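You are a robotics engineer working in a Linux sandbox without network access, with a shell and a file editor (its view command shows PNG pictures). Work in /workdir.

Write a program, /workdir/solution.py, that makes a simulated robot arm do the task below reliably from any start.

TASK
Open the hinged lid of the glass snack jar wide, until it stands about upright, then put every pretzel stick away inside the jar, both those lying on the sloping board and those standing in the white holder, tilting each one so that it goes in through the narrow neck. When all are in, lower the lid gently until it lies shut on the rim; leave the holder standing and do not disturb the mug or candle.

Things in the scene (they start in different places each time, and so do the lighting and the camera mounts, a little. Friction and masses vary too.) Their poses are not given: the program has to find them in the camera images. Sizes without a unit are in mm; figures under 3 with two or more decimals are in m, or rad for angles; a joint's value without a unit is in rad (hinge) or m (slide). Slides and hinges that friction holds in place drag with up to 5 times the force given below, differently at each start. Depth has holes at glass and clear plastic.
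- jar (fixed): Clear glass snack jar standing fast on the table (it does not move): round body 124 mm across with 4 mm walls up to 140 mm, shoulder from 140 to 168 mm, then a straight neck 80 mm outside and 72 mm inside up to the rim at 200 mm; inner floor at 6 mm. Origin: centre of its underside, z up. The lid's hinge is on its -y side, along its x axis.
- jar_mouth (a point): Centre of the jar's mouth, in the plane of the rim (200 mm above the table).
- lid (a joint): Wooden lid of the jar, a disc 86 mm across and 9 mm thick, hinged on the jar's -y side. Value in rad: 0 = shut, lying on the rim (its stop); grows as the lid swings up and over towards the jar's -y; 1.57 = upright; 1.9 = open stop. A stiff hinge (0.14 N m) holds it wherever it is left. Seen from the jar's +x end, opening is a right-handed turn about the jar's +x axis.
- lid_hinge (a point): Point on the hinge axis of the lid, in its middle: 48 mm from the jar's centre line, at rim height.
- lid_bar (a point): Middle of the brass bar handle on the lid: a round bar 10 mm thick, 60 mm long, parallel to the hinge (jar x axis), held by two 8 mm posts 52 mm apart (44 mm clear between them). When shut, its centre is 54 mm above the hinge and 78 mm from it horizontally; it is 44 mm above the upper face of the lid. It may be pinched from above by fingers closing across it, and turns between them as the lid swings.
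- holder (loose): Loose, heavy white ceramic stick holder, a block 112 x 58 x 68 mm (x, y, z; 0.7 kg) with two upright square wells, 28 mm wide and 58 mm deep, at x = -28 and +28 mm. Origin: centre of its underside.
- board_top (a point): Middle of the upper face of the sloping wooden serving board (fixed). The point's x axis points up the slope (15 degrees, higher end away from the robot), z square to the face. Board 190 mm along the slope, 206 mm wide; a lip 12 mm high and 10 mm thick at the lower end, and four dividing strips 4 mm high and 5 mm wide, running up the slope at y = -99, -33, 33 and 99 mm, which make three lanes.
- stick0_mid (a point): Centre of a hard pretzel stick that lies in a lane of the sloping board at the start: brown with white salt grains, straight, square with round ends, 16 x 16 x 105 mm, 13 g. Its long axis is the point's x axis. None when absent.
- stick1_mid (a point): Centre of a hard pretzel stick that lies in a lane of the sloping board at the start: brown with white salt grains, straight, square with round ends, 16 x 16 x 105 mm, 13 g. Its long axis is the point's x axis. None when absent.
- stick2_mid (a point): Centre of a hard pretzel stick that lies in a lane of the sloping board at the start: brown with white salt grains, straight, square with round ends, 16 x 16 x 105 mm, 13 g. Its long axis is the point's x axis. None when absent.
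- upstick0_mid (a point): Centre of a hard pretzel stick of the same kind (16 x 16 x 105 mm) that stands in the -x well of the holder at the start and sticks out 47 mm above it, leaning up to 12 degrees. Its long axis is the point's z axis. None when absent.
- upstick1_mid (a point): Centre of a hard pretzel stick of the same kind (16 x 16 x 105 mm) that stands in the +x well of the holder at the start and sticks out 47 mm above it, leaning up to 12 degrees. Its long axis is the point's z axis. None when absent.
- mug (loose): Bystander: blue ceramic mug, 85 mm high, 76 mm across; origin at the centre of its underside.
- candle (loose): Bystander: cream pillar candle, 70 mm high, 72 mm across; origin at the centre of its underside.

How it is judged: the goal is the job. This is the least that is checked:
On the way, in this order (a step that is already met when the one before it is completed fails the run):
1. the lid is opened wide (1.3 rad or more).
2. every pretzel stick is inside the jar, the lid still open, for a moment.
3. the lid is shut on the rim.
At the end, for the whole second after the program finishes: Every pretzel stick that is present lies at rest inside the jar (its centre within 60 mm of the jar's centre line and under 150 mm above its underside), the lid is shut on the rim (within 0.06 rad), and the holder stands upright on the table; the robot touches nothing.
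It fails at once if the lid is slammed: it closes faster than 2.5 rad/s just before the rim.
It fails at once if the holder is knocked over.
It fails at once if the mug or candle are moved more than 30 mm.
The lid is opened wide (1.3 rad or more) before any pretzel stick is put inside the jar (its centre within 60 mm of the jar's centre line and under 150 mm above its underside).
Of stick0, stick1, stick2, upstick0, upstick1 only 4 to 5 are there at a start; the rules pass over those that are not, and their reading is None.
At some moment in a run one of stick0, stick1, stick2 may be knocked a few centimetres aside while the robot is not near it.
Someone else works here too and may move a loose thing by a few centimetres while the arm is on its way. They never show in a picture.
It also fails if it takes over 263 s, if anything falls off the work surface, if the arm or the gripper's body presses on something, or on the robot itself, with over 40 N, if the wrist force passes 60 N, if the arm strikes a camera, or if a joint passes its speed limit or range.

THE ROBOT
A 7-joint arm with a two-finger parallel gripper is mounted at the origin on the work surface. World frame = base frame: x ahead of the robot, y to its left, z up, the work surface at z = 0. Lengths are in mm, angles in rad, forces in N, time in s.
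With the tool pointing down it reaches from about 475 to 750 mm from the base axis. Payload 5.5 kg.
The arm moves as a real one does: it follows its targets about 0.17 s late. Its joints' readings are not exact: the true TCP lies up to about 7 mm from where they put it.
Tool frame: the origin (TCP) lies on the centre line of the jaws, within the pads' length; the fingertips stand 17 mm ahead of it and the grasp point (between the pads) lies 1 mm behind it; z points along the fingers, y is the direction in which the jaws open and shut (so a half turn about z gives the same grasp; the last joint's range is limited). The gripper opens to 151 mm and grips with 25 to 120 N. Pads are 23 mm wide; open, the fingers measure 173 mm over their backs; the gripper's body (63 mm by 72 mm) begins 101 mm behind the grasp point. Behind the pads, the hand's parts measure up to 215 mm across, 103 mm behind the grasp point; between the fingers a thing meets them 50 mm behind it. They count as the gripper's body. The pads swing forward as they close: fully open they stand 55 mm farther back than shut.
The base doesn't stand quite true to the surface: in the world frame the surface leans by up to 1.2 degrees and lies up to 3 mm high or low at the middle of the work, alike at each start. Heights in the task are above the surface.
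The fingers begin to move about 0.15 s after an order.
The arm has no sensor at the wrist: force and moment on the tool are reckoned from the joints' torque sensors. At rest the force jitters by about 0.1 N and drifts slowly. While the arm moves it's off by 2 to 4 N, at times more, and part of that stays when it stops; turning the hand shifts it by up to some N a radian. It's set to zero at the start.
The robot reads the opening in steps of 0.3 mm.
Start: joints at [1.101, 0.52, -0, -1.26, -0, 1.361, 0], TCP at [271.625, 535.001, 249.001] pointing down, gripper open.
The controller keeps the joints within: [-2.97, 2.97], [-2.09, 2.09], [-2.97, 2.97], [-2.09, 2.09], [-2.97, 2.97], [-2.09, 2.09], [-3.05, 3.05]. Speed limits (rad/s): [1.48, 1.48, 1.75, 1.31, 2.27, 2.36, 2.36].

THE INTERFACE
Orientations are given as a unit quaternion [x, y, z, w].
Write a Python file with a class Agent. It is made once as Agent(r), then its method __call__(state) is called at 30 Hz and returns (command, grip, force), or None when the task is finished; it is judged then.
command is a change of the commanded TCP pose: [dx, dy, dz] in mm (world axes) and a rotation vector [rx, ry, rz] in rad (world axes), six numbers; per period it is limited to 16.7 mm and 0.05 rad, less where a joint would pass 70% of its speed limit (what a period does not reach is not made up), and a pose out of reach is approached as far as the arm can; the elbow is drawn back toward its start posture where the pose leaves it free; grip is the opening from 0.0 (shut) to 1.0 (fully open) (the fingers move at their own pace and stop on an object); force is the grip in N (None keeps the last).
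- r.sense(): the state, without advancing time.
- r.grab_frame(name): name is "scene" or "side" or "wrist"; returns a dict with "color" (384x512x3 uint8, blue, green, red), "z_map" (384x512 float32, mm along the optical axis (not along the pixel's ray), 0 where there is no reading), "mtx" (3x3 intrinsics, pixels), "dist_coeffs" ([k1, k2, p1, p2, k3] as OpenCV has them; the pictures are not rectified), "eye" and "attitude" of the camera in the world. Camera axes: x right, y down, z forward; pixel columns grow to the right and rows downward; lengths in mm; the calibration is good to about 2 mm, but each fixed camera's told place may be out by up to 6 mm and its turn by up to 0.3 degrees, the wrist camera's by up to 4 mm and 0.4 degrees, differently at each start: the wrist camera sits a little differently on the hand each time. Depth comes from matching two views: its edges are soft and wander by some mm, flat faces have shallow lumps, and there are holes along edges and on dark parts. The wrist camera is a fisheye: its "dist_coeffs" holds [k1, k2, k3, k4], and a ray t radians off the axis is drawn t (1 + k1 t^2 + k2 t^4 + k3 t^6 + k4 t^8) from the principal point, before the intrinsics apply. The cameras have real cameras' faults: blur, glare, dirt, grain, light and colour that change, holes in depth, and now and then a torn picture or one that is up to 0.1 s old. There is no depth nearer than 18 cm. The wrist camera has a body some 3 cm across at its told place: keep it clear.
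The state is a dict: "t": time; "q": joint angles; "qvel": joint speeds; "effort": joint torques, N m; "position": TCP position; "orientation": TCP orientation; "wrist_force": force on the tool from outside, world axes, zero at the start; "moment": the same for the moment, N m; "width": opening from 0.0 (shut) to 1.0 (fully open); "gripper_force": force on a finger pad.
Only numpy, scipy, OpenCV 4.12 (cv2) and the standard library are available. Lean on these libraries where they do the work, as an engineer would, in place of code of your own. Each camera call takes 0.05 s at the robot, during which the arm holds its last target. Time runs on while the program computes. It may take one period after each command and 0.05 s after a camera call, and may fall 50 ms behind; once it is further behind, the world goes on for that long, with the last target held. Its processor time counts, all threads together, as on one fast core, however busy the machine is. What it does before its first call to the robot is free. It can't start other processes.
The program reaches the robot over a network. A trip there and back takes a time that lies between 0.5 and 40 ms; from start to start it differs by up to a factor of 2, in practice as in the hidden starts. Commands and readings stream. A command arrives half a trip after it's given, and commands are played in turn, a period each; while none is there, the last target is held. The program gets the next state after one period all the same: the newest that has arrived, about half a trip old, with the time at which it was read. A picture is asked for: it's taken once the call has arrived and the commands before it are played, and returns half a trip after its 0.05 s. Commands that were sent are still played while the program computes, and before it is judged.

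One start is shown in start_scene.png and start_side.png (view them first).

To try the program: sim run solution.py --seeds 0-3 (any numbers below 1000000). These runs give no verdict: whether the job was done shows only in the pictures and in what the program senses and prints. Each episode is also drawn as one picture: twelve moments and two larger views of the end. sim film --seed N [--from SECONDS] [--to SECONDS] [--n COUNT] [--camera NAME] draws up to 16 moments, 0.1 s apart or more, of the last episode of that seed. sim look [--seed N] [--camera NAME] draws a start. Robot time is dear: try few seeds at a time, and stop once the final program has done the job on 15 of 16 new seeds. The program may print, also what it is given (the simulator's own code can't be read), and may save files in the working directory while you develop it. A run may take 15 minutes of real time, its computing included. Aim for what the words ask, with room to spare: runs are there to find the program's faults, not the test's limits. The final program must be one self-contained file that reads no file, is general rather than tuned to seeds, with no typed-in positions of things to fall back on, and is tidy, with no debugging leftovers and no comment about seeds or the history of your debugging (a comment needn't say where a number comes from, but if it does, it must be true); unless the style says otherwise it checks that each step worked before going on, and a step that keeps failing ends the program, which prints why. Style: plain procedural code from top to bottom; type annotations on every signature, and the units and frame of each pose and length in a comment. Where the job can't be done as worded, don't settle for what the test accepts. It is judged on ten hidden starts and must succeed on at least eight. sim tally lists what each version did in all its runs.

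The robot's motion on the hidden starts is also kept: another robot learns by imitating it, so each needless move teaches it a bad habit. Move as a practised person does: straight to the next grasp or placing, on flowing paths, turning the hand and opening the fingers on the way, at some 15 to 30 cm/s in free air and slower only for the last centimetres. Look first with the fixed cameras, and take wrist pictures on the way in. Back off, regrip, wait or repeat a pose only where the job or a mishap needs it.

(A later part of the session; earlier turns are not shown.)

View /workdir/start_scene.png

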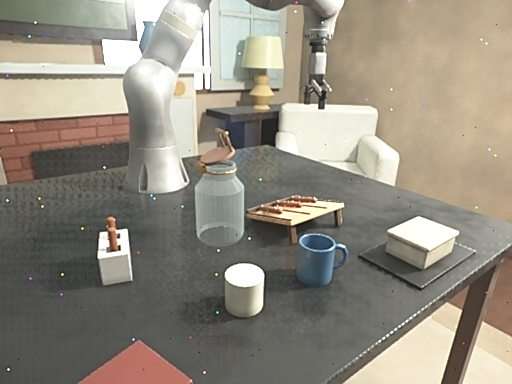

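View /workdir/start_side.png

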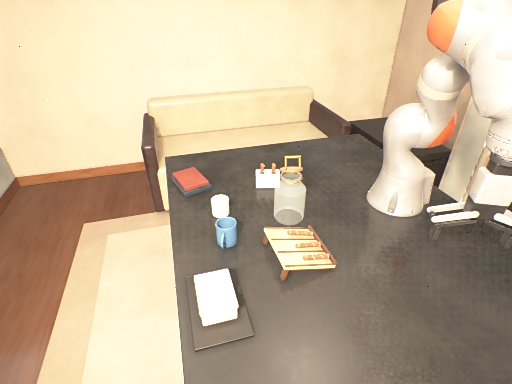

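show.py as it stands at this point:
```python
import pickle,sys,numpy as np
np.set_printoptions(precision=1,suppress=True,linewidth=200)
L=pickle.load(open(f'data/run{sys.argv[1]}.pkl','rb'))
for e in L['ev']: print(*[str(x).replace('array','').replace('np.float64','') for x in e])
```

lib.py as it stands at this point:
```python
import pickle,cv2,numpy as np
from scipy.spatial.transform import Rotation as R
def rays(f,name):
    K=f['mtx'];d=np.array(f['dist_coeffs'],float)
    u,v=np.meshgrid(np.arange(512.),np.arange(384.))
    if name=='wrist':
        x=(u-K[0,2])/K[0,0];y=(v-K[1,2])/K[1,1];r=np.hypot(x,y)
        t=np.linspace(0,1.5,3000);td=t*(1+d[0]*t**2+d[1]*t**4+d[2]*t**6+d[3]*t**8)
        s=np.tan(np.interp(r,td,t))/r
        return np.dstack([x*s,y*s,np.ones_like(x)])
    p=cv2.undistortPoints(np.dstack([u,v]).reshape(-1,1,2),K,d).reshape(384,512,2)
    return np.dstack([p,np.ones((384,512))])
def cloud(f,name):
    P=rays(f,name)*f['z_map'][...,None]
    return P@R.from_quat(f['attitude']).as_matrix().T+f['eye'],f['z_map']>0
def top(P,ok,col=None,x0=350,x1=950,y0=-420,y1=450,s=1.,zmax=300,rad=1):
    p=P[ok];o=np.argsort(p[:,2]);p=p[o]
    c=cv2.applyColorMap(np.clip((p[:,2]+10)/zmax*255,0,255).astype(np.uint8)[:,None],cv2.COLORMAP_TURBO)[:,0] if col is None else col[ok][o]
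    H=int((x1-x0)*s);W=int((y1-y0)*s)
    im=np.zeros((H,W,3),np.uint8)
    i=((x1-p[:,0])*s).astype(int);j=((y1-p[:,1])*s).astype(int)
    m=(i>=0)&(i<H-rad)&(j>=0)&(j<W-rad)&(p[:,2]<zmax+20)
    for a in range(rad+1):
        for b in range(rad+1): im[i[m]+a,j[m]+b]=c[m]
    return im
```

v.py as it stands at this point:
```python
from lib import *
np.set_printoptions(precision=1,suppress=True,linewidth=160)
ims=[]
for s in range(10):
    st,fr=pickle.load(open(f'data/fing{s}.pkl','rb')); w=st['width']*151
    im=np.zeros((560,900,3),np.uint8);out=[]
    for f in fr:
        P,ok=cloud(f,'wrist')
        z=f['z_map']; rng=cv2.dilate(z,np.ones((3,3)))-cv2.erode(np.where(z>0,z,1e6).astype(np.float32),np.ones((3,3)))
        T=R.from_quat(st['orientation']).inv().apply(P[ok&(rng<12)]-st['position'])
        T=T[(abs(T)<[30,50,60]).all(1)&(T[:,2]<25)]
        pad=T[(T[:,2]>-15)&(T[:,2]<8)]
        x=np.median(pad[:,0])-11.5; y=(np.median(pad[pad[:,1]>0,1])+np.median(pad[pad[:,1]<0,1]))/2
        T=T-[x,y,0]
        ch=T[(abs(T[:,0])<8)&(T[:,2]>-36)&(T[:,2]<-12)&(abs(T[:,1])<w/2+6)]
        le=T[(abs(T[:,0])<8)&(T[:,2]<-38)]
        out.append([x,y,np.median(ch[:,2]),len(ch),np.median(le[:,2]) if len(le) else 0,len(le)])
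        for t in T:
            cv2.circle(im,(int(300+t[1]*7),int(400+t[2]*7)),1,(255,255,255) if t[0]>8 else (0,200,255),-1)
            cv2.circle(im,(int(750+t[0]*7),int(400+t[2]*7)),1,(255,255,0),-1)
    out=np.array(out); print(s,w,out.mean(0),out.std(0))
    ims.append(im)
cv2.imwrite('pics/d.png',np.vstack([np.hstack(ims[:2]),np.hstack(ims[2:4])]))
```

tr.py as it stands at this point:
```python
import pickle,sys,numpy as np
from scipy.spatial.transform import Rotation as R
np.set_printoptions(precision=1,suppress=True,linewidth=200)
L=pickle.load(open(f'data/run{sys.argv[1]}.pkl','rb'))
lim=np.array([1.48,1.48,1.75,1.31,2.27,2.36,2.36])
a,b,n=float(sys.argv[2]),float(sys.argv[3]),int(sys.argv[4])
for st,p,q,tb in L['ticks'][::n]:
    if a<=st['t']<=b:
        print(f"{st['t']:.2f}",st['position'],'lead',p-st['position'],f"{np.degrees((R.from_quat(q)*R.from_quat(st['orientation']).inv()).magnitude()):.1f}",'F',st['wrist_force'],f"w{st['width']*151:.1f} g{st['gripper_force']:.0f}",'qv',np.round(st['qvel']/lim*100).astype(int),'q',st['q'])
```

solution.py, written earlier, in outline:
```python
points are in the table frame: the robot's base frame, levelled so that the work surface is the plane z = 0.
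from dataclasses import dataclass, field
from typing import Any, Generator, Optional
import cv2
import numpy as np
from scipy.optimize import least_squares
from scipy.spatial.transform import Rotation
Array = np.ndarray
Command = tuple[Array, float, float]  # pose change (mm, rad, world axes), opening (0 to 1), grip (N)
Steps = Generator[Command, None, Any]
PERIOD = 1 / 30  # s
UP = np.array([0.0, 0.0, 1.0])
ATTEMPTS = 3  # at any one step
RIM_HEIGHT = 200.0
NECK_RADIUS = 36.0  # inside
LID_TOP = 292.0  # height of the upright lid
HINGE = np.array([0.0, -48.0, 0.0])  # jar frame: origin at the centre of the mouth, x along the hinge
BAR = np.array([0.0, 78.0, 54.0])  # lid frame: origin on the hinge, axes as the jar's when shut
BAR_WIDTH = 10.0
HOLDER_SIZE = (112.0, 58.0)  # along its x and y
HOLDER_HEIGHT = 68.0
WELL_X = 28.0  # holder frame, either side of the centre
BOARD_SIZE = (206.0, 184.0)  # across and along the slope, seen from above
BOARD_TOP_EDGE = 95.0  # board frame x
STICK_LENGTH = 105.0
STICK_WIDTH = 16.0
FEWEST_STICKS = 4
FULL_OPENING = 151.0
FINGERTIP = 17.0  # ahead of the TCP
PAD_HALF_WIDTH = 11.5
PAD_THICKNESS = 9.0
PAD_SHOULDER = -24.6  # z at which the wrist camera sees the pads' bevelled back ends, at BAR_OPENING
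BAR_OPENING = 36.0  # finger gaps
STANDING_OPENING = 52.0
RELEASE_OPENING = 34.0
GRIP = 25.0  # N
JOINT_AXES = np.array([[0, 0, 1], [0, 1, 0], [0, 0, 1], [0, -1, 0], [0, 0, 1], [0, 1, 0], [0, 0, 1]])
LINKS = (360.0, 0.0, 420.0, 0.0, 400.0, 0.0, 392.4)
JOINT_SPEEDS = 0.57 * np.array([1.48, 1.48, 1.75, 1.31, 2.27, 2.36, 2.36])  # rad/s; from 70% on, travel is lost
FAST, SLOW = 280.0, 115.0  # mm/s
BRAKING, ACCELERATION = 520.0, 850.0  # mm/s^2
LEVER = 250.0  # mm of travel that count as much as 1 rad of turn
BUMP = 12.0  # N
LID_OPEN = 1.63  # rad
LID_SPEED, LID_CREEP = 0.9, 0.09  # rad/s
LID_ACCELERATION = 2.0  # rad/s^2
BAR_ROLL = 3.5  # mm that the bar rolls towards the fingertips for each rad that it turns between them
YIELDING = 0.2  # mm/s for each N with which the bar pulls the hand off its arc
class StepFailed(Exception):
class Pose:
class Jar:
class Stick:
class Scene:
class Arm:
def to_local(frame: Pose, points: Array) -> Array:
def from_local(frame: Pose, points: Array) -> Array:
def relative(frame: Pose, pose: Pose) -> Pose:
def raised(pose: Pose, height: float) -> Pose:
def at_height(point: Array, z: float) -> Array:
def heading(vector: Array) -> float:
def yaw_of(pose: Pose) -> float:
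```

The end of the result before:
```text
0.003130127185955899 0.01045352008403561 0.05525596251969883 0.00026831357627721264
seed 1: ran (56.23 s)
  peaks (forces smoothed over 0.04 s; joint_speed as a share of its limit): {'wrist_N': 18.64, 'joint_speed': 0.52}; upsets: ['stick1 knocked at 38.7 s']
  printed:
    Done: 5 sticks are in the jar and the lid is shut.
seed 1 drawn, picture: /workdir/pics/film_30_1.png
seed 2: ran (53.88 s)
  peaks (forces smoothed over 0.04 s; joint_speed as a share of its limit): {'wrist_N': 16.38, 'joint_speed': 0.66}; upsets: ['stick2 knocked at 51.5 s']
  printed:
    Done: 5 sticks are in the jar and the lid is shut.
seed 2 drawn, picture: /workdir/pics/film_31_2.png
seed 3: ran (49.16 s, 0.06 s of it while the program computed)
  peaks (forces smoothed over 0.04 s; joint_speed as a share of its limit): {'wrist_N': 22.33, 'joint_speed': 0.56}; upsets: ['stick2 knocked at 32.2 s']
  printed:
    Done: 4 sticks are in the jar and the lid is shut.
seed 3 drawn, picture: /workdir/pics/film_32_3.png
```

```bash
cd /workdir; for s in 1 2 3; do echo == $s; python3 show.py $s | grep -E "view|sticks|lid |<grip|False" | cut -c1-260; done
```

View /workdir/pics/film_30_1.png

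```text
== 1
1.88 view dfloor -0.8 tcp [377.5 177.3 300.6] v [  78. -260.   40.] [-2.1 -2.7  0.7]
1.88 sticks 5 [(([501.1, -23.4,  97. ]), -6, 52.0), (([556.9, -28.9,  97. ]), -6, 52.0), (([487. , 169.8,  68.7]), 0, 34), (([495.3, 228.9,  69. ]), -2, 34), (([501.4, 288.3,  68.6]), -10, 34)] holder [528.6 -29.1]
3.48 view dfloor 0.5 tcp [ 497.2 -220.2  361.6] v [  53. -177.   27.] [-1.9 -2.1  0.8]
3.48 lid [ 506.6 -287.8  200.7] 21.0 0.337
3.48 sticks 5 [(([501.4, -25.2,  97. ]), -5, 52.0), (([557.3, -30. ,  97. ]), -5, 52.0), (([487.1, 168.9,  70.4]), -1, 34), (([493.5, 229.6,  70.2]), -3, 34), (([499.4, 290.4,  69.8]), -9, 34)] holder [528.5 -24.6]
4.01 view dfloor 0.2 tcp [ 510.7 -286.7  339.9] v [-30.  48. -94.] 
4.01 lid [ 507.4 -287.   200.5] 22.5 0.342
5.01 <grip True 8.4
6.81 <swing_lid True 8.4
9.61 view dfloor -0.3 tcp [492.8  85.2 226.3] v [-13. 220. -67.] 
9.61 sticks 5 [(([502.8, -23. ,  97. ]), -5, 52.0), (([558.4, -28. ,  97. ]), -5, 52.0), (([487.8, 168.7,  69.6]), -1, 34), (([494.8, 228.3,  69.6]), -3, 34), (([500.3, 287.6,  69.3]), -11, 34)] holder [527.5 -28.3]
10.18 view dfloor 0.1 tcp [488.1 165.4 155.6] v [   1.    4. -116.] 
10.18 sticks 5 [(([502.9, -23.5,  97. ]), -5, 52.0), (([559. , -28.7,  97. ]), -5, 52.0), (([488.9, 169.7,  69.7]), 0, 34), (([501.3, 287.8,  69.3]), -10, 34), (([496.1, 227.9,  69.8]), -4, 34)] holder [529.1 -28.9]
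11.21 <grip True 14.2
15.64 view dfloor 1.8 tcp [ 506.1 -295.9  224.1] v [0. 0. 0.] 
18.27 view dfloor -2.1 tcp [497.8 158.8 211.3] v [ -4. 181. -25.] 
18.27 sticks 4 [(([502. , -23.5,  97. ]), -5, 52.0), (([559.1, -28.3,  97. ]), -5, 52.0), (([501.9, 288.2,  69.5]), -9, 34), (([495.8, 228.1,  69.8]), -4, 34)] holder [528.5 -28.7]
18.83 view dfloor 0.1 tcp [496.3 227.8 157.9] v [  -0.  -12. -123.] 
18.83 sticks 4 [(([503.4, -24.3,  97. ]), -5, 52.0), (([559. , -29.3,  97. ]), -5, 52.0), (([495.6, 229.1,  69.8]), -3, 34), (([501.5, 288.6,  69.4]), -11, 34)] holder [527.6 -29.5]
19.9 <grip True 14.2
24.47 view dfloor 2.0 tcp [ 506.1 -296.   223.9] v [0. 0. 0.] 
27.23 view dfloor -2.2 tcp [502.5 216.2 210.6] v [ -2. 190. -24.] 
27.23 sticks 3 [(([503.3, -25. ,  97. ]), -6, 52.0), (([559.2, -30.7,  97. ]), -6, 52.0), (([502.1, 289. ,  69.6]), -11, 34)] holder [527.9 -30.5]
27.79 view dfloor -0.0 tcp [502.1 288.8 157.6] v [   1.  -13. -123.] 
27.79 sticks 3 [(([503.5, -25.8,  97. ]), -6, 52.0), (([559.8, -31.6,  97. ]), -6, 52.0), (([502.8, 289.6,  69.9]), -10, 34)] holder [529.5 -31.5]
28.85 <grip True 14.2
33.52 view dfloor 2.2 tcp [ 506.2 -296.   223.8] v [0. 0. 0.] 
35.55 view dfloor -2.0 tcp [551.5 -70.9 235.6] v [ 21. 104. -19.] 
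35.55 sticks 2 [(([502.2, -26.7,  97. ]), -4, 52.0), (([559.5, -29.7,  97. ]), -4, 52.0)] holder [528.6 -25.6]
36.12 view dfloor 0.2 tcp [559.9 -30.9 183.9] v [  -1.   -2. -121.] 
36.12 sticks 2 [(([504.1, -23.7,  97. ]), -4, 52.0), (([559.8, -29. ,  97. ]), -4, 52.0)] holder [528.4 -25.9]
37.25 <grip True 15.2
40.78 view dfloor 0.4 tcp [ 508.1 -288.6  225.5] v [0. 0. 0.] 
42.28 view dfloor -0.5 tcp [505.3 -83.5 237.5] v [ -2. 157. -26.] 
42.28 sticks 1 [(([503., -25.,  97.]), -6, 52.0)] holder [529.  -25.8]
42.85 view dfloor 0.1 tcp [503.9 -23.7 184.6] v [  -2.  -20. -120.] 
42.85 sticks 1 [(([502.9, -23.1,  97. ]), -6, 52.0)] holder [526.1 -26.7]
44.02 <grip True 15.2
47.55 view dfloor 0.4 tcp [ 508.3 -289.1  225.5] v [0. 0. 0.] 
49.74 view dfloor -0.4 tcp [ 544.6 -382.1  333.7] v [  5. -12.  -3.] 
49.74 sticks 0 [] holder [528.9 -21.8]
50.94 <grip True 8.7
53.91 <swing_lid True 8.4
54.88 view dfloor -0.2 tcp [ 499.3 -259.8  331.5] v [0. 0. 4.] 
54.88 lid [ 508.1 -288.7  199.9] 23.9 0.008
54.88 <shut_lid False 36.1
== 2
1.72 view dfloor 2.0 tcp [387.7 254.2 300.7] v [  97. -233.   48.] [-2.5  1.2 -0.3]
1.72 sticks 3 [(([541.1, 156.9,  69.5]), -4, 34), (([544.6, 214.6,  69.2]), -4, 34), (([547.4, 286.3,  68.5]), 2, 34)] holder [ 542.4 -274.8]
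2.78 view dfloor 1.3 tcp [484.3  22.3 349. ] v [  70. -167.   36.] [-2.2  1.  -0. ]
2.78 lid [504.2 -52.5 199.7] -20.3 0.186
2.78 sticks 5 [(([ 512.2, -262.3,   97. ]), -27, 52.0), (([ 559.4, -285.5,   97. ]), -27, 52.0), (([540.8, 154.5,  67.6]), -3, 34), (([544.7, 211.9,  67.4]), -4, 34), (([548.2, 284.1,  66.7]), 3, 34)] holder [ 536.8 -276.5]
3.48 view dfloor 0.0 tcp [510.8 -37.4 320. ] v [ -1.   9. -57.] 
3.48 lid [505.  -52.5 199. ] -18.2 0.192
4.47 <grip True 8.4
6.44 <swing_lid True 8.1
8.34 view dfloor -1.2 tcp [529.3  89.1 246.7] v [  33.  174. -128.] 
8.34 sticks 5 [(([ 510.3, -267.5,   97. ]), -25, 52.0), (([ 557.5, -289.5,   97. ]), -25, 52.0), (([543.5, 153.6,  68.9]), -6, 34), (([545.4, 211.9,  68.2]), -4, 34), (([550.2, 283.6,  67.9]), 3, 34)] holder [ 534.2 -281.9]
8.88 view dfloor -0.7 tcp [541.5 148.4 160.5] v [   7.   14. -128.] 
8.88 sticks 4 [(([ 509.2, -266.8,   97. ]), -22, 52.0), (([543.7, 155.3,  69.5]), -5, 34), (([550.2, 284.5,  68.2]), 3, 34), (([545.5, 212.8,  68.6]), -3, 34)] holder [ 534.  -280.1]
9.94 <grip True 14.2
13.61 view dfloor 2.6 tcp [507.4 -61.3 221.9] v [0. 0. 0.] 
15.44 view dfloor -2.3 tcp [537.8 163.1 216.3] v [ 19. 129. -41.] 
15.44 sticks 4 [(([ 510.6, -264. ,   97. ]), -22, 52.0), (([ 559.8, -285.6,   97. ]), -22, 52.0), (([549.5, 284.6,  68.2]), 3, 34), (([546.7, 213.2,  69.1]), -4, 34)] holder [ 536.8 -277.9]
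16.01 view dfloor -0.5 tcp [546.3 212.2 157.4] v [   1.   -5. -122.] 
16.01 sticks 2 [(([546.7, 214.7,  69.6]), -5, 34), (([549.7, 285.5,  68.7]), 4, 34), (([ 559.8, -285.6,   97. ]), -22, 52.0)] holder [ 536.8 -277.9]
17.07 <grip True 14.2
20.88 view dfloor 2.9 tcp [507.4 -61.3 221.6] v [0. 0. 0.] 
22.93 view dfloor -2.7 tcp [542.6 231.  213.5] v [ 19. 144. -33.] 
22.93 sticks 3 [(([ 511.8, -262.9,   97. ]), -20, 52.0), (([ 559.7, -283.5,   97. ]), -20, 52.0), (([550.8, 286.3,  68.9]), 3, 34)] holder [ 537. -275.]
23.5 view dfloor -0.6 tcp [550.5 286.3 157.7] v [   0.  -10. -123.] 
23.5 sticks 1 [(([550. , 287.4,  69.4]), 3, 34), (([ 511.8, -262.9,   97. ]), -20, 52.0), (([ 559.7, -283.5,   97. ]), -20, 52.0)] holder [ 537. -275.]
24.56 <grip True 14.2
28.56 view dfloor 3.2 tcp [507.3 -61.3 221.2] v [0. 0. 0.] 
30.93 view dfloor -0.4 tcp [ 510.7 -229.   277.8] v [   3.  -91. -135.] 
30.93 sticks 2 [(([ 512.4, -266.5,   97. ]), -27, 52.0), (([ 559.1, -289.6,   97. ]), -27, 52.0)] holder [ 534.4 -278. ]
31.48 view dfloor -0.2 tcp [ 512.4 -263.3  184.8] v [   1.   -9. -118.] 
31.48 sticks 2 [(([ 513.5, -267.1,   97. ]), -29, 52.0), (([ 559.9, -290.7,   97. ]), -29, 52.0)] holder [ 533.  -278.7]
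32.65 <grip True 15.2
36.78 view dfloor -0.5 tcp [504.2 -55.  224.9] v [0. 0. 0.] 
39.05 view dfloor 0.7 tcp [ 549.8 -245.2  273.8] v [  28. -120. -125.] 
39.05 sticks 1 [(([ 560.3, -291.1,   97. ]), -27, 52.0)] holder [ 535.  -279.7]
39.58 view dfloor -0.3 tcp [ 559.2 -286.   187.6] v [   4.  -15. -126.] 
39.58 sticks 1 [(([ 560.6, -291.8,   97. ]), -27, 52.0)] holder [ 533.3 -278.6]
40.75 <grip True 15.2
44.95 view dfloor -0.4 tcp [504.6 -53.6 224.8] v [0. 0. 0.] 
47.15 view dfloor 0.8 tcp [ 471.4 -149.3  331.7] v [ -3. -10.  -5.] 
47.15 sticks 0 [] holder [ 531.2 -278.9]
48.32 <grip True 8.1
51.55 <swing_lid True 8.1
52.52 view dfloor -0.6 tcp [515.2 -23.1 331.5] v [-0.  0.  4.] 
52.52 lid [504.5 -53.9 199.1] -17.9 -0.006
52.52 <shut_lid False 36.1
== 3
1.92 view dfloor -3.2 tcp [369.5 172.2 303.8] v [  71. -257.   40.] [-0.3  0.1 -0.4]
1.92 sticks 4 [(([459. , -44.1,  97. ]), -20, 52.0), (([512.1, -63.5,  97. ]), -20, 52.0), (([539.2, 274.2,  77.7]), -6, 34), (([542.9, 140.3,  80. ]), 3, 34)] holder [487.9 -54.1]
3.48 view dfloor -1.7 tcp [ 475.4 -212.1  363.1] v [  51. -186.   28.] [-0.1 -0.  -0.6]
3.48 lid [ 487.8 -288.   199.7] 4.1 0.343
3.48 sticks 4 [(([460.5, -47.5,  97. ]), -19, 52.0), (([513., -66.,  97.]), -19, 52.0), (([541.4, 140.2,  83.2]), 1, 34), (([540.6, 275.1,  82.2]), -5, 34)] holder [485.7 -53.2]
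4.01 view dfloor -0.1 tcp [ 491.  -283.5  340.4] v [-19.  37. -96.] 
4.01 lid [ 486.8 -288.3  200.4] 5.0 0.336
5.0 <grip True 8.4
6.8 <swing_lid True 8.4
9.37 view dfloor 1.3 tcp [532.6  58.6 236. ] v [ 25. 215. -63.] 
9.37 sticks 2 [(([539.9, 273. ,  80. ]), -6, 34), (([544.4, 138.6,  82.3]), 1, 34), (([460.5, -47.5,  97. ]), -19, 52.0), (([513., -66.,  97.]), -19, 52.0)] holder [485.7 -53.2]
9.93 view dfloor 0.5 tcp [543.1 136.9 166.6] v [   4.   -2. -113.] 
9.93 sticks 4 [(([461.3, -45.3,  97. ]), -18, 52.0), (([514.4, -62.9,  97. ]), -18, 52.0), (([541.4, 272.8,  79.8]), -5, 34), (([545.7, 139.6,  82.2]), 2, 34)] holder [483.5 -55.7]
10.97 <grip True 14.2
15.37 view dfloor 0.1 tcp [ 485.3 -297.3  225.7] v [0. 0. 0.] 
18.12 view dfloor 0.0 tcp [534.8 201.4 217.3] v [ 18. 187. -20.] 
18.12 sticks 2 [(([460.6, -46.7,  97. ]), -19, 52.0), (([513.7, -64.9,  97. ]), -19, 52.0)] holder [483.8 -57.8]
19.79 view dfloor -0.3 tcp [470.3  -9.5 154. ] v [ -28. -116.  -21.] 
19.79 sticks 3 [(([463.4, -46.2,  97. ]), -19, 52.0), (([513.8, -64.4,  97. ]), -19, 52.0), (([505.5, 273.4,  71.2]), -5, 34)] holder [484.4 -55. ]
20.93 <grip True 15.2
24.46 view dfloor -1.4 tcp [ 487.1 -291.   227.2] v [0. 0. 0.] 
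26.98 view dfloor 1.6 tcp [503.7 198.9 208.8] v [  7. 196. -24.] 
26.98 sticks 2 [(([513. , -66.7,  97. ]), -22, 52.0), (([504.8, 273.6,  69.9]), -5, 34)] holder [484.6 -58.6]
27.55 view dfloor 0.5 tcp [505.4 274.2 155.7] v [  -2.  -17. -118.] 
27.55 sticks 2 [(([512.4, -67.6,  97. ]), -20, 52.0), (([506.5, 275. ,  69.9]), -5, 34)] holder [484.3 -60.4]
28.58 <grip True 14.2
33.25 view dfloor -0.3 tcp [ 485.4 -297.3  226.1] v [0. 0. 0.] 
35.05 view dfloor -1.1 tcp [ 507.2 -107.6  236.3] v [ 12. 104. -23.] 
35.05 sticks 0 [(([512.4, -67.6,  97. ]), -20, 52.0)] holder [484.8 -53.5]
35.62 view dfloor 0.3 tcp [512.7 -68.  184. ] v [  -1.   -7. -121.] 
35.62 sticks 1 [(([514. , -65.9,  97. ]), -19, 52.0)] holder [484.5 -54.8]
36.77 <grip True 15.2
40.27 view dfloor -0.8 tcp [ 487.  -290.1  226.6] v [0. 0. 0.] 
42.48 view dfloor -0.9 tcp [ 494.  -390.4  334.1] v [  1. -13.  -4.] 
42.48 sticks 0 [] holder [482.9 -51. ]
43.67 <grip True 8.7
46.77 <swing_lid True 8.4
47.74 view dfloor 0.5 tcp [ 486.1 -259.3  330.7] v [ 0. -0.  4.] 
47.74 lid [ 487.9 -290.3  199.7] 7.4 0.013
47.74 <shut_lid False 36.1
```

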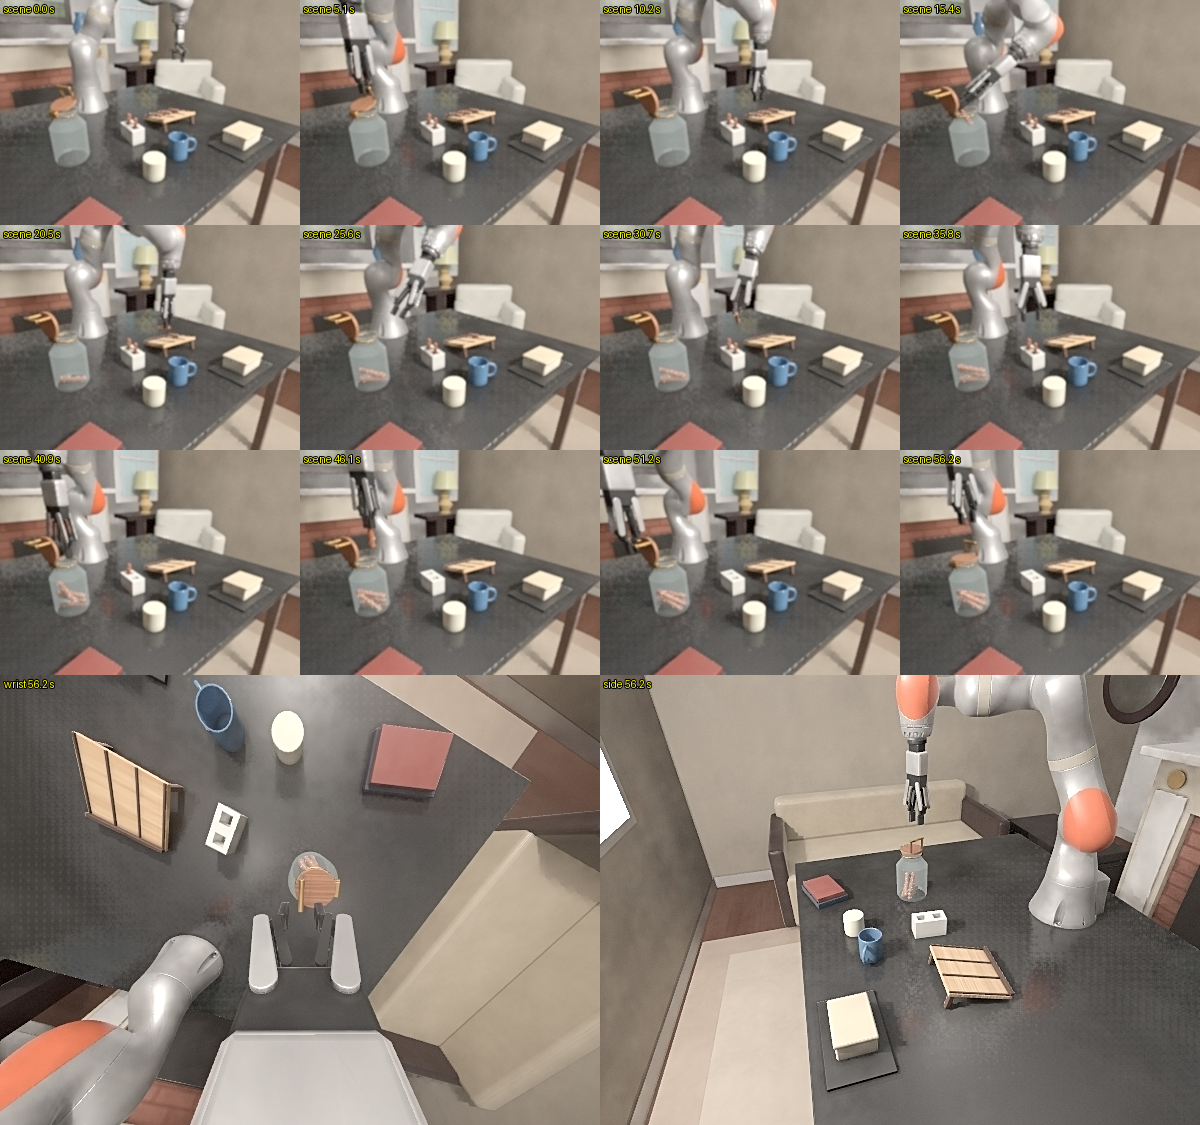

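```bash
cd /workdir; cat > rp.py <<'E'
import pickle,sys
from solution import *
import solution as S
from lib import top
np.set_printoptions(precision=1,suppress=True,linewidth=200)
def P(x): return Pose(x[0],Rotation.from_quat(x[1]))
class Rb:
    def grab_frame(s,n): return s.f
def load(seed): return pickle.load(open(f'data/run{seed}.pkl','rb'))
RAYS={}
def points(fr):
    t,n,f,tb,mt,me=fr; r=Rb(); r.f=f
    return wrist_view(Arm(r,{},None,P(tb),P(mt),me,rays=RAYS))
def ages(L):
    T=L['ticks'];ts=np.array([t[0]['t'] for t in T]);out=[]
    for fr in L['frames']:
        if len(fr)<6: continue
        m=P(fr[4]);i=np.searchsorted(ts,fr[0]-.005)
        k=range(max(i-8,0),min(i+4,len(T)))
        e=np.array([T[j][0]['position']+Rotation.from_quat(T[j][0]['orientation']).apply(m.position) for j in k])
        tt=np.arange(ts[k[0]],ts[k[-1]],.002);ee=np.array([np.interp(tt,ts[list(k)],e[:,a]) for a in range(3)]).T
        if np.linalg.norm(e[-1]-e[0])>25: out.append(int(1000*(tt[np.argmin(np.linalg.norm(ee-fr[2]['eye'],axis=1))]-fr[0])))
    return out
E
cat > v.py <<'E'
from rp import *
for s in range(4): print(ages(load(s)))
lim=np.array([1.48,1.48,1.75,1.31,2.27,2.36,2.36])
for st,*_ in load(2)['ticks']:
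    if max(abs(st['qvel'])/lim)>.6: print(round(st['t'],2),(st['qvel']/lim*100).round(),st['q'])
L=load(3);ims=[]
for fr in L['frames']:
    if len(fr)==6 and round(fr[0],1) in (9.4,18.1,27.0,35.0,35.1):
        p=points(fr); ims.append(np.vstack([fr[2]['color'],cv2.resize(top(p,np.ones(len(p),bool),x0=380,x1=680,y0=-110,y1=350,s=1.1,zmax=120),(512,334))]))
        print(fr[0],find_holder(p) is not None)
cv2.imwrite('pics/d.png',np.hstack(ims))
E
python3 v.py
```

View /workdir/pics/d.png

```text
[20, 20, 15, 20, 19, 17, 17, 12, 22, 14, 24, 17, -2]
[12, 12, 7, 7, 4, 14, 12, 4, 10, 9, 6, 12, 9, -22, -5]
[6, 12, 4, 11, 4, 11, 7, 12, 9, 4, 12, -66, 12, 9, -3]
[6, 4, 7, 6, 12, 14, 10, 12, 9, 9, 6, 4, 1]
29.76 [-38. -30.  -4.  -6.  19. -20. -61.] [ 0.6  0.2 -0.3 -1.8 -0.7  1.3  1.7]
29.79 [-39. -28.  -4.  -4.  21. -20. -63.] [ 0.6  0.2 -0.3 -1.8 -0.7  1.2  1.6]
29.82 [-40. -25.  -5.  -2.  23. -19. -65.] [ 0.6  0.2 -0.3 -1.8 -0.7  1.2  1.6]
29.86 [-40. -23.  -5.   1.  25. -18. -65.] [ 0.6  0.1 -0.3 -1.8 -0.7  1.2  1.5]
29.89 [-41. -20.  -6.   3.  26. -17. -66.] [ 0.6  0.1 -0.4 -1.8 -0.7  1.2  1.5]
29.93 [-40. -17.  -6.   5.  28. -15. -66.] [ 0.5  0.1 -0.4 -1.8 -0.6  1.2  1.4]
29.96 [-40. -14.  -6.   7.  29. -14. -65.] [ 0.5  0.1 -0.4 -1.8 -0.6  1.2  1.3]
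29.99 [-40. -11.  -6.   9.  29. -12. -65.] [ 0.5  0.1 -0.4 -1.8 -0.6  1.2  1.3]
30.02 [-40.  -9.  -6.  11.  30. -10. -65.] [ 0.5  0.1 -0.4 -1.8 -0.6  1.2  1.2]
30.06 [-40.  -6.  -6.  13.  31.  -9. -64.] [ 0.5  0.1 -0.4 -1.8 -0.5  1.1  1.2]
30.09 [-40.  -4.  -6.  14.  31.  -7. -63.] [ 0.4  0.1 -0.4 -1.7 -0.5  1.1  1.1]
30.12 [-39.  -2.  -6.  16.  32.  -6. -62.] [ 0.4  0.1 -0.4 -1.7 -0.5  1.1  1.1]
30.16 [-39.  -0.  -5.  17.  32.  -4. -62.] [ 0.4  0.1 -0.4 -1.7 -0.5  1.1  1. ]
30.19 [-39.   2.  -5.  18.  32.  -3. -61.] [ 0.4  0.1 -0.4 -1.7 -0.5  1.1  1. ]
30.23 [-39.   4.  -5.  20.  32.  -1. -60.] [ 0.4  0.1 -0.4 -1.7 -0.4  1.1  0.9]
9.37 False
18.12 True
26.98 True
35.05 True
```

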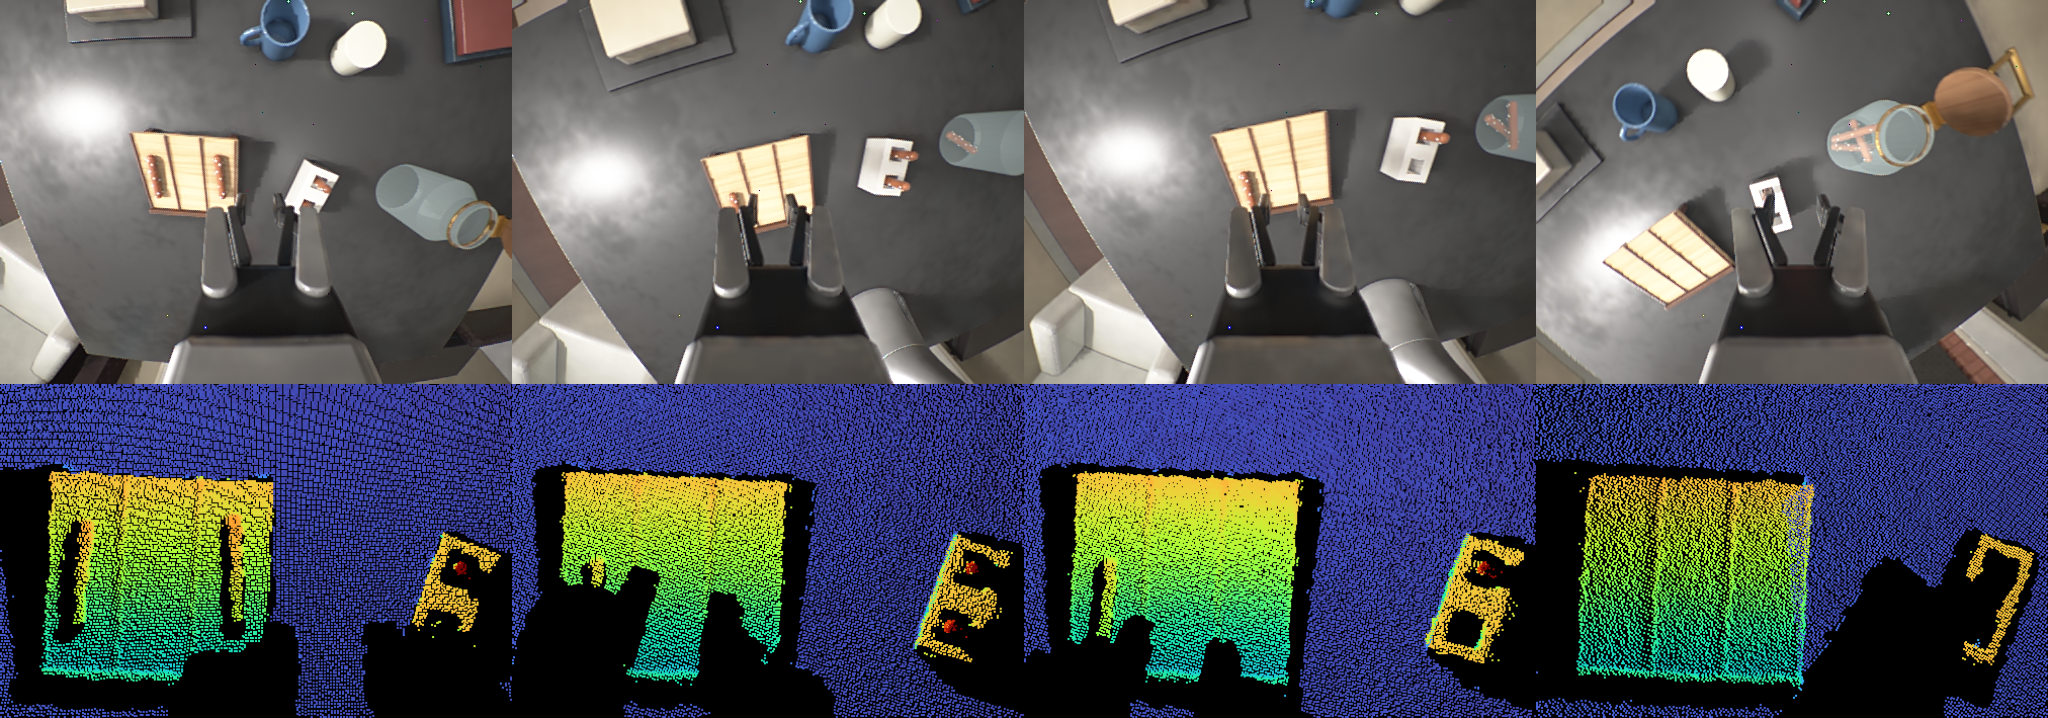

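```bash
cd /workdir; cat > ph.py <<'E'
from rp import *
lim=np.array([1.48,1.48,1.75,1.31,2.27,2.36,2.36]);rng=np.array([2.97,2.09,2.97,2.09,2.97,2.09,3.05])
for s in sys.argv[1:]:
    L=load(s);T=L['ticks'];t=np.array([x[0]['t'] for x in T]);F=np.array([x[0]['wrist_force'] for x in T]);q=np.array([x[0]['q'] for x in T])
    out=[];o={}
    for e in L['ev']:
        if e[1][0]=='>':o[e[1][1:]]=e[0]
        if e[1] in('<grip','<swing_lid','<move_gently'):
            a=o[e[1][1:]];m=(t>=a)&(t<=e[0]+(.45 if e[1]!='<move_gently' else 0));out.append(f"{e[1][1]}{np.linalg.norm(F[m]-F[m][0],axis=1).max():.0f}"+('' if e[2] else '!'))
    st,p,qq,_=T[-1]
    print(s,' '.join(out),'| margin',np.round((rng-abs(q).max(0)),2).min(),'end lead',p-st['position'],'frames',len(L['frames']))
E
python3 ph.py 1 2 3; python3 tr.py 1 50.5 54.5 3 | cut -c1-95; python3 tr.py 1 10.8 11.5 1 | cut -c1-95; sim film --seed 1 --from 14.2 --to 15.9 --n 12 --camera scene
```

```text
1 m4 g11 s20 m4 g27 m3 m3 g25 m4 m5 g23 m4 m3 g5 m3 m5 g4 m3 m2 g12 s16 | margin 0.3 end lead [-0.1  0.1  5.7] frames 23
2 m3 g12 s15 m4 g23 m3 m4 g24 m2 m3 g22 m2 m3 g4 m4 m4 g4 m3 m3 g13 s20 | margin 0.26 end lead [-0.2 -0.   5.7] frames 23
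3 m2 g10 s21 m4 g26 m5 m4 g5 m4 m4 g23 m2 m3 g4 m4 m3 g14 s21 | margin 0.23 end lead [-0.2  0.1  5.7] frames 20
50.51 [ 550.1 -388.   276.5] lead [-0.2  0.1 -8.6] 0.1 F [-2.3 -0.8  1.5] w36.1 g0 qv [  1   0 
50.61 [ 549.9 -387.9  271.1] lead [-0.  -0.  -3.4] 0.0 F [-0.8 -1.8  2.2] w36.1 g0 qv [ 1  0 -3
50.71 [ 549.9 -387.9  268.9] lead [-0.  -0.  -1.2] 0.0 F [-1.8 -1.3  1.6] w36.1 g0 qv [ 1  0 -3
50.81 [ 549.9 -387.9  268.1] lead [ 0.  -0.  -0.4] 0.0 F [-1.  -1.3  2.1] w25.8 g0 qv [ 1  0 -3
50.91 [ 549.8 -387.8  267.8] lead [ 0.1 -0.2 -0.1] 0.0 F [-4.4  8.  -3.2] w9.7 g6 qv [ 2  0 -2 
51.01 [ 549.8 -387.7  267.8] lead [-0.3  0.9  0.9] 0.0 F [-1.6  1.3  2.5] w8.7 g26 qv [ 1  0 -2
51.11 [ 549.7 -387.6  267.9] lead [-1.3  3.3  2.9] 0.0 F [ 0.3 -2.2 -3.3] w8.7 g26 qv [ 1 -1 -2
51.21 [ 549.2 -386.4  268.9] lead [-2.4  6.2  5. ] 0.0 F [-0.3 -2.2 -4.7] w8.7 g25 qv [ 2 -4 -2
51.31 [ 548.2 -383.7  270.9] lead [-3.8  9.3  6.8] 0.0 F [ 1.  -3.4 -5.9] w8.7 g25 qv [ 3 -6 -2
51.41 [ 546.7 -379.7  273.9] lead [-5.1 12.4  7.7] 0.0 F [ 1.5 -1.3 -5.7] w8.7 g25 qv [  3  -9 
51.51 [ 544.6 -374.   277.6] lead [-6.  14.2  7.2] 0.0 F [ 2.3 -3.  -6. ] w8.7 g25 qv [  4 -12 
51.61 [ 542.1 -367.3  281.3] lead [-6.6 15.2  6. ] 0.1 F [ 4.2 -1.7 -5.2] w8.7 g25 qv [  4 -13 
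51.71 [ 539.4 -360.   284.4] lead [-7.  15.7  4.6] 0.1 F [ 6.  -0.4 -4. ] w8.7 g25 qv [  5 -13 
51.81 [ 536.6 -352.4  286.9] lead [-7.2 16.   3. ] 0.1 F [ 7.3 -1.1 -3.1] w8.7 g25 qv [  5 -13 
51.91 [ 533.7 -344.6  288.7] lead [-7.4 16.2  1.5] 0.1 F [ 7.9 -0.9 -2.8] w8.7 g25 qv [  5 -13 
52.01 [ 530.7 -336.7  289.8] lead [-7.5 16.2 -0.2] 0.2 F [ 8.6 -1.1 -2.4] w8.7 g24 qv [  5 -13 
52.11 [ 527.7 -328.8  290.1] lead [-7.6 16.1 -1.7] 0.2 F [ 9.7 -1.5 -0.4] w8.7 g24 qv [  5 -12 
52.21 [ 524.8 -320.9  289.6] lead [-7.6 15.9 -3.3] 0.2 F [10.3 -0.9  0.1] w8.7 g24 qv [  5 -12 
52.31 [ 521.8 -313.1  288.4] lead [-7.5 15.5 -4.8] 0.2 F [11.2 -1.5  1.7] w8.7 g24 qv [  5 -11 
52.41 [ 518.9 -305.5  286.4] lead [-7.4 15.  -6.3] 0.2 F [10.6  0.8  2.5] w8.7 g24 qv [  5 -11 
52.51 [ 516.1 -298.   283.7] lead [-7.2 14.5 -7.7] 0.2 F [11.   0.8  3.2] w8.4 g24 qv [  5 -10 
52.61 [ 513.4 -290.9  280.3] lead [-6.9 13.7 -9.1] 0.2 F [12.4  0.7  3.9] w8.4 g24 qv [  5  -9 
52.71 [ 510.9 -284.1  276.3] lead [ -6.4  12.5 -10. ] 0.2 F [10.1  1.6  3.5] w8.4 g24 qv [  5  
52.81 [ 508.4 -277.7  271.7] lead [-5.5 10.2 -9.4] 0.2 F [11.5  0.3  2.5] w8.4 g24 qv [  5  -7 
52.91 [ 506.4 -272.5  267.1] lead [-4.3  7.4 -7.7] 0.2 F [10.   0.9  1.5] w8.4 g24 qv [  4  -5 
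53.01 [ 505.  -268.6  263.2] lead [-3.   4.6 -5.2] 0.2 F [10.4 -0.2  1.3] w8.4 g24 qv [  3  -3 
53.11 [ 504.1 -266.1  260.5] lead [-2.1  2.7 -3.2] 0.2 F [10.2 -0.7  1.1] w8.4 g24 qv [ 2 -2 -1
53.21 [ 503.6 -264.7  258.9] lead [-1.7  1.8 -2.2] 0.2 F [ 9.3 -0.4  0.9] w8.4 g24 qv [ 2 -1 -1
53.31 [ 503.4 -263.9  257.9] lead [-1.4  1.5 -1.9] 0.2 F [ 8.4 -1.   2. ] w8.4 g24 qv [ 1  0 -1
53.41 [ 503.2 -263.4  257. ] lead [-1.3  1.5 -1.8] 0.2 F [ 6.6 -2.   2.1] w8.4 g24 qv [ 1  0 -1
53.51 [ 503.  -262.8  256.3] lead [-1.2  1.4 -1.7] 0.2 F [ 5.1 -1.4  2.4] w8.4 g25 qv [ 1  0 -1
53.61 [ 502.9 -262.3  255.6] lead [-1.2  1.4 -1.7] 0.2 F [ 4.2 -1.7  2.9] w8.4 g25 qv [ 1  0 -1
53.71 [ 502.7 -261.8  254.9] lead [-1.1  1.4 -1.7] 0.1 F [ 3.  -1.8  3.2] w8.4 g25 qv [ 1  0 -1
53.81 [ 502.6 -261.3  254.2] lead [-1.1  1.3 -1.7] 0.1 F [ 2.5 -2.8  5.4] w8.4 g25 qv [ 1  0 -1
53.91 [ 502.5 -261.2  253.9] lead [ 0.  -0.   0.1] 0.2 F [ 0.9 -5.5 16.2] w8.4 g26 qv [ 1 -1 -1
54.01 [ 502.6 -261.2  254. ] lead [-0.  0. -0.] 0.1 F [-1.3 -3.3 10.7] w8.4 g26 qv [ 1  1 -1  2
54.11 [ 502.5 -261.2  254. ] lead [-0. -0.  0.] 0.1 F [-2.8 -0.7  0.5] w13.5 g0 qv [ 1  1 -1  1
54.21 [ 502.5 -261.1  253.9] lead [ 0.2 -0.1  5.7] 0.0 F [-2.9  0.   0.4] w29.3 g0 qv [ 1  0 -1
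54.31 [ 502.5 -261.2  255.6] lead [ 0.4 -0.2 18.2] 0.0 F [-3.1 -0.2 -1.1] w36.1 g0 qv [ 1 -1 -1
54.41 [ 502.5 -261.2  262.7] lead [ 0.6 -0.3 32.5] 0.0 F [-2.9 -0.9 -2.2] w36.1 g0 qv [ 1 -3 -1
10.81 [489.9 168.9  83.1] lead [ -0.    0.3 -13.1] 0.2 F [-2.1  0.1 -0.5] w33.9 g0 qv [ 2 10 -1
10.84 [489.9 169.   80. ] lead [ -0.    0.2 -10.3] 0.1 F [-1.7  1.2 -0.7] w33.9 g0 qv [ 2  9 -1
10.88 [489.8 169.   77.4] lead [ 0.1  0.2 -7.9] 0.1 F [-1.4  1.1 -0.8] w33.9 g0 qv [ 1  7 -1 -3
10.91 [489.8 169.1  75.4] lead [ 0.1  0.2 -5.8] 0.1 F [-2.1  0.9 -1.1] w33.9 g0 qv [ 1  6 -1 -3
10.94 [489.7 169.1  73.7] lead [ 0.1  0.1 -4.2] 0.1 F [-2.3  0.8 -1.4] w33.9 g0 qv [ 1  4 -1 -2
10.97 [489.7 169.1  72.5] lead [ 0.1  0.1 -3. ] 0.0 F [-2.3  1.  -0.4] w33.9 g0 qv [ 1  3 -1 -2
11.01 [489.8 169.2  71.6] lead [ 0.1  0.1 -2.1] 0.0 F [-2.1  0.9 -0.7] w33.9 g0 qv [ 1  2 -1 -1
11.04 [489.8 169.2  71. ] lead [ 0.1  0.1 -1.5] 0.0 F [-2.1  1.3 -1. ] w33.9 g0 qv [ 1  2 -1 -1
11.07 [489.8 169.2  70.5] lead [ 0.1  0.  -1. ] 0.0 F [-1.9  1.3 -0.5] w33.5 g0 qv [ 1  1 -1 -1
11.11 [489.8 169.2  70.2] lead [ 0.   0.  -0.7] 0.0 F [-2.   1.5 -0.9] w29.0 g0 qv [ 1  1 -1  0
11.14 [489.8 169.2  70. ] lead [ 0.   0.  -0.5] 0.0 F [-2.   1.2 -1. ] w23.5 g0 qv [ 1  1 -1  0
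11.18 [489.8 169.2  69.9] lead [ 0.   0.  -0.3] 0.0 F [-2.   1.1 -0.6] w18.4 g0 qv [ 1  0 -1  0
11.21 [489.8 169.2  69.8] lead [ 0.  -0.   0.6] 0.0 F [-6.9 -0.3 25.7] w14.2 g25 qv [ 1 -1 -1  
11.24 [489.8 169.2  70. ] lead [ 0.1 -0.   2.4] 0.0 F [-5.8 -0.2 13.9] w14.2 g24 qv [ 1  0 -1  
11.28 [489.8 169.2  70. ] lead [ 0.1 -0.   5.2] 0.0 F [-5.6 -0.3 13.3] w14.2 g24 qv [ 1  0 -1  
11.31 [489.8 169.2  70.1] lead [ 0.2 -0.1  8.9] 0.0 F [-4.2  0.1  4.2] w13.9 g25 qv [ 1 -1 -1  
11.34 [489.8 169.2  70.5] lead [ 0.3 -0.1 13.2] 0.0 F [-2.5  0.9 -2.1] w13.9 g25 qv [ 1 -2 -1  
11.38 [489.8 169.2  71.3] lead [ 0.4 -0.1 18. ] 0.0 F [-1.5  0.9 -2.3] w13.9 g25 qv [ 1 -4 -1  
11.41 [489.8 169.2  72.9] lead [ 0.5 -0.1 23.1] 0.0 F [-2.2  0.6 -2.1] w13.9 g25 qv [ 1 -6 -1  
11.44 [489.8 169.1  75.2] lead [ 0.6 -0.1 28.2] 0.0 F [-2.6 -0.3 -2.7] w13.9 g25 qv [ 1 -8 -1  
11.47 [489.8 169.1  78.3] lead [ 0.6 -0.1 32. ] 0.0 F [-1.7 -0.7 -2.4] w13.9 g25 qv [  0 -11  -
picture: /workdir/pics/part_0_1.png
```

View /workdir/pics/part_0_1.png

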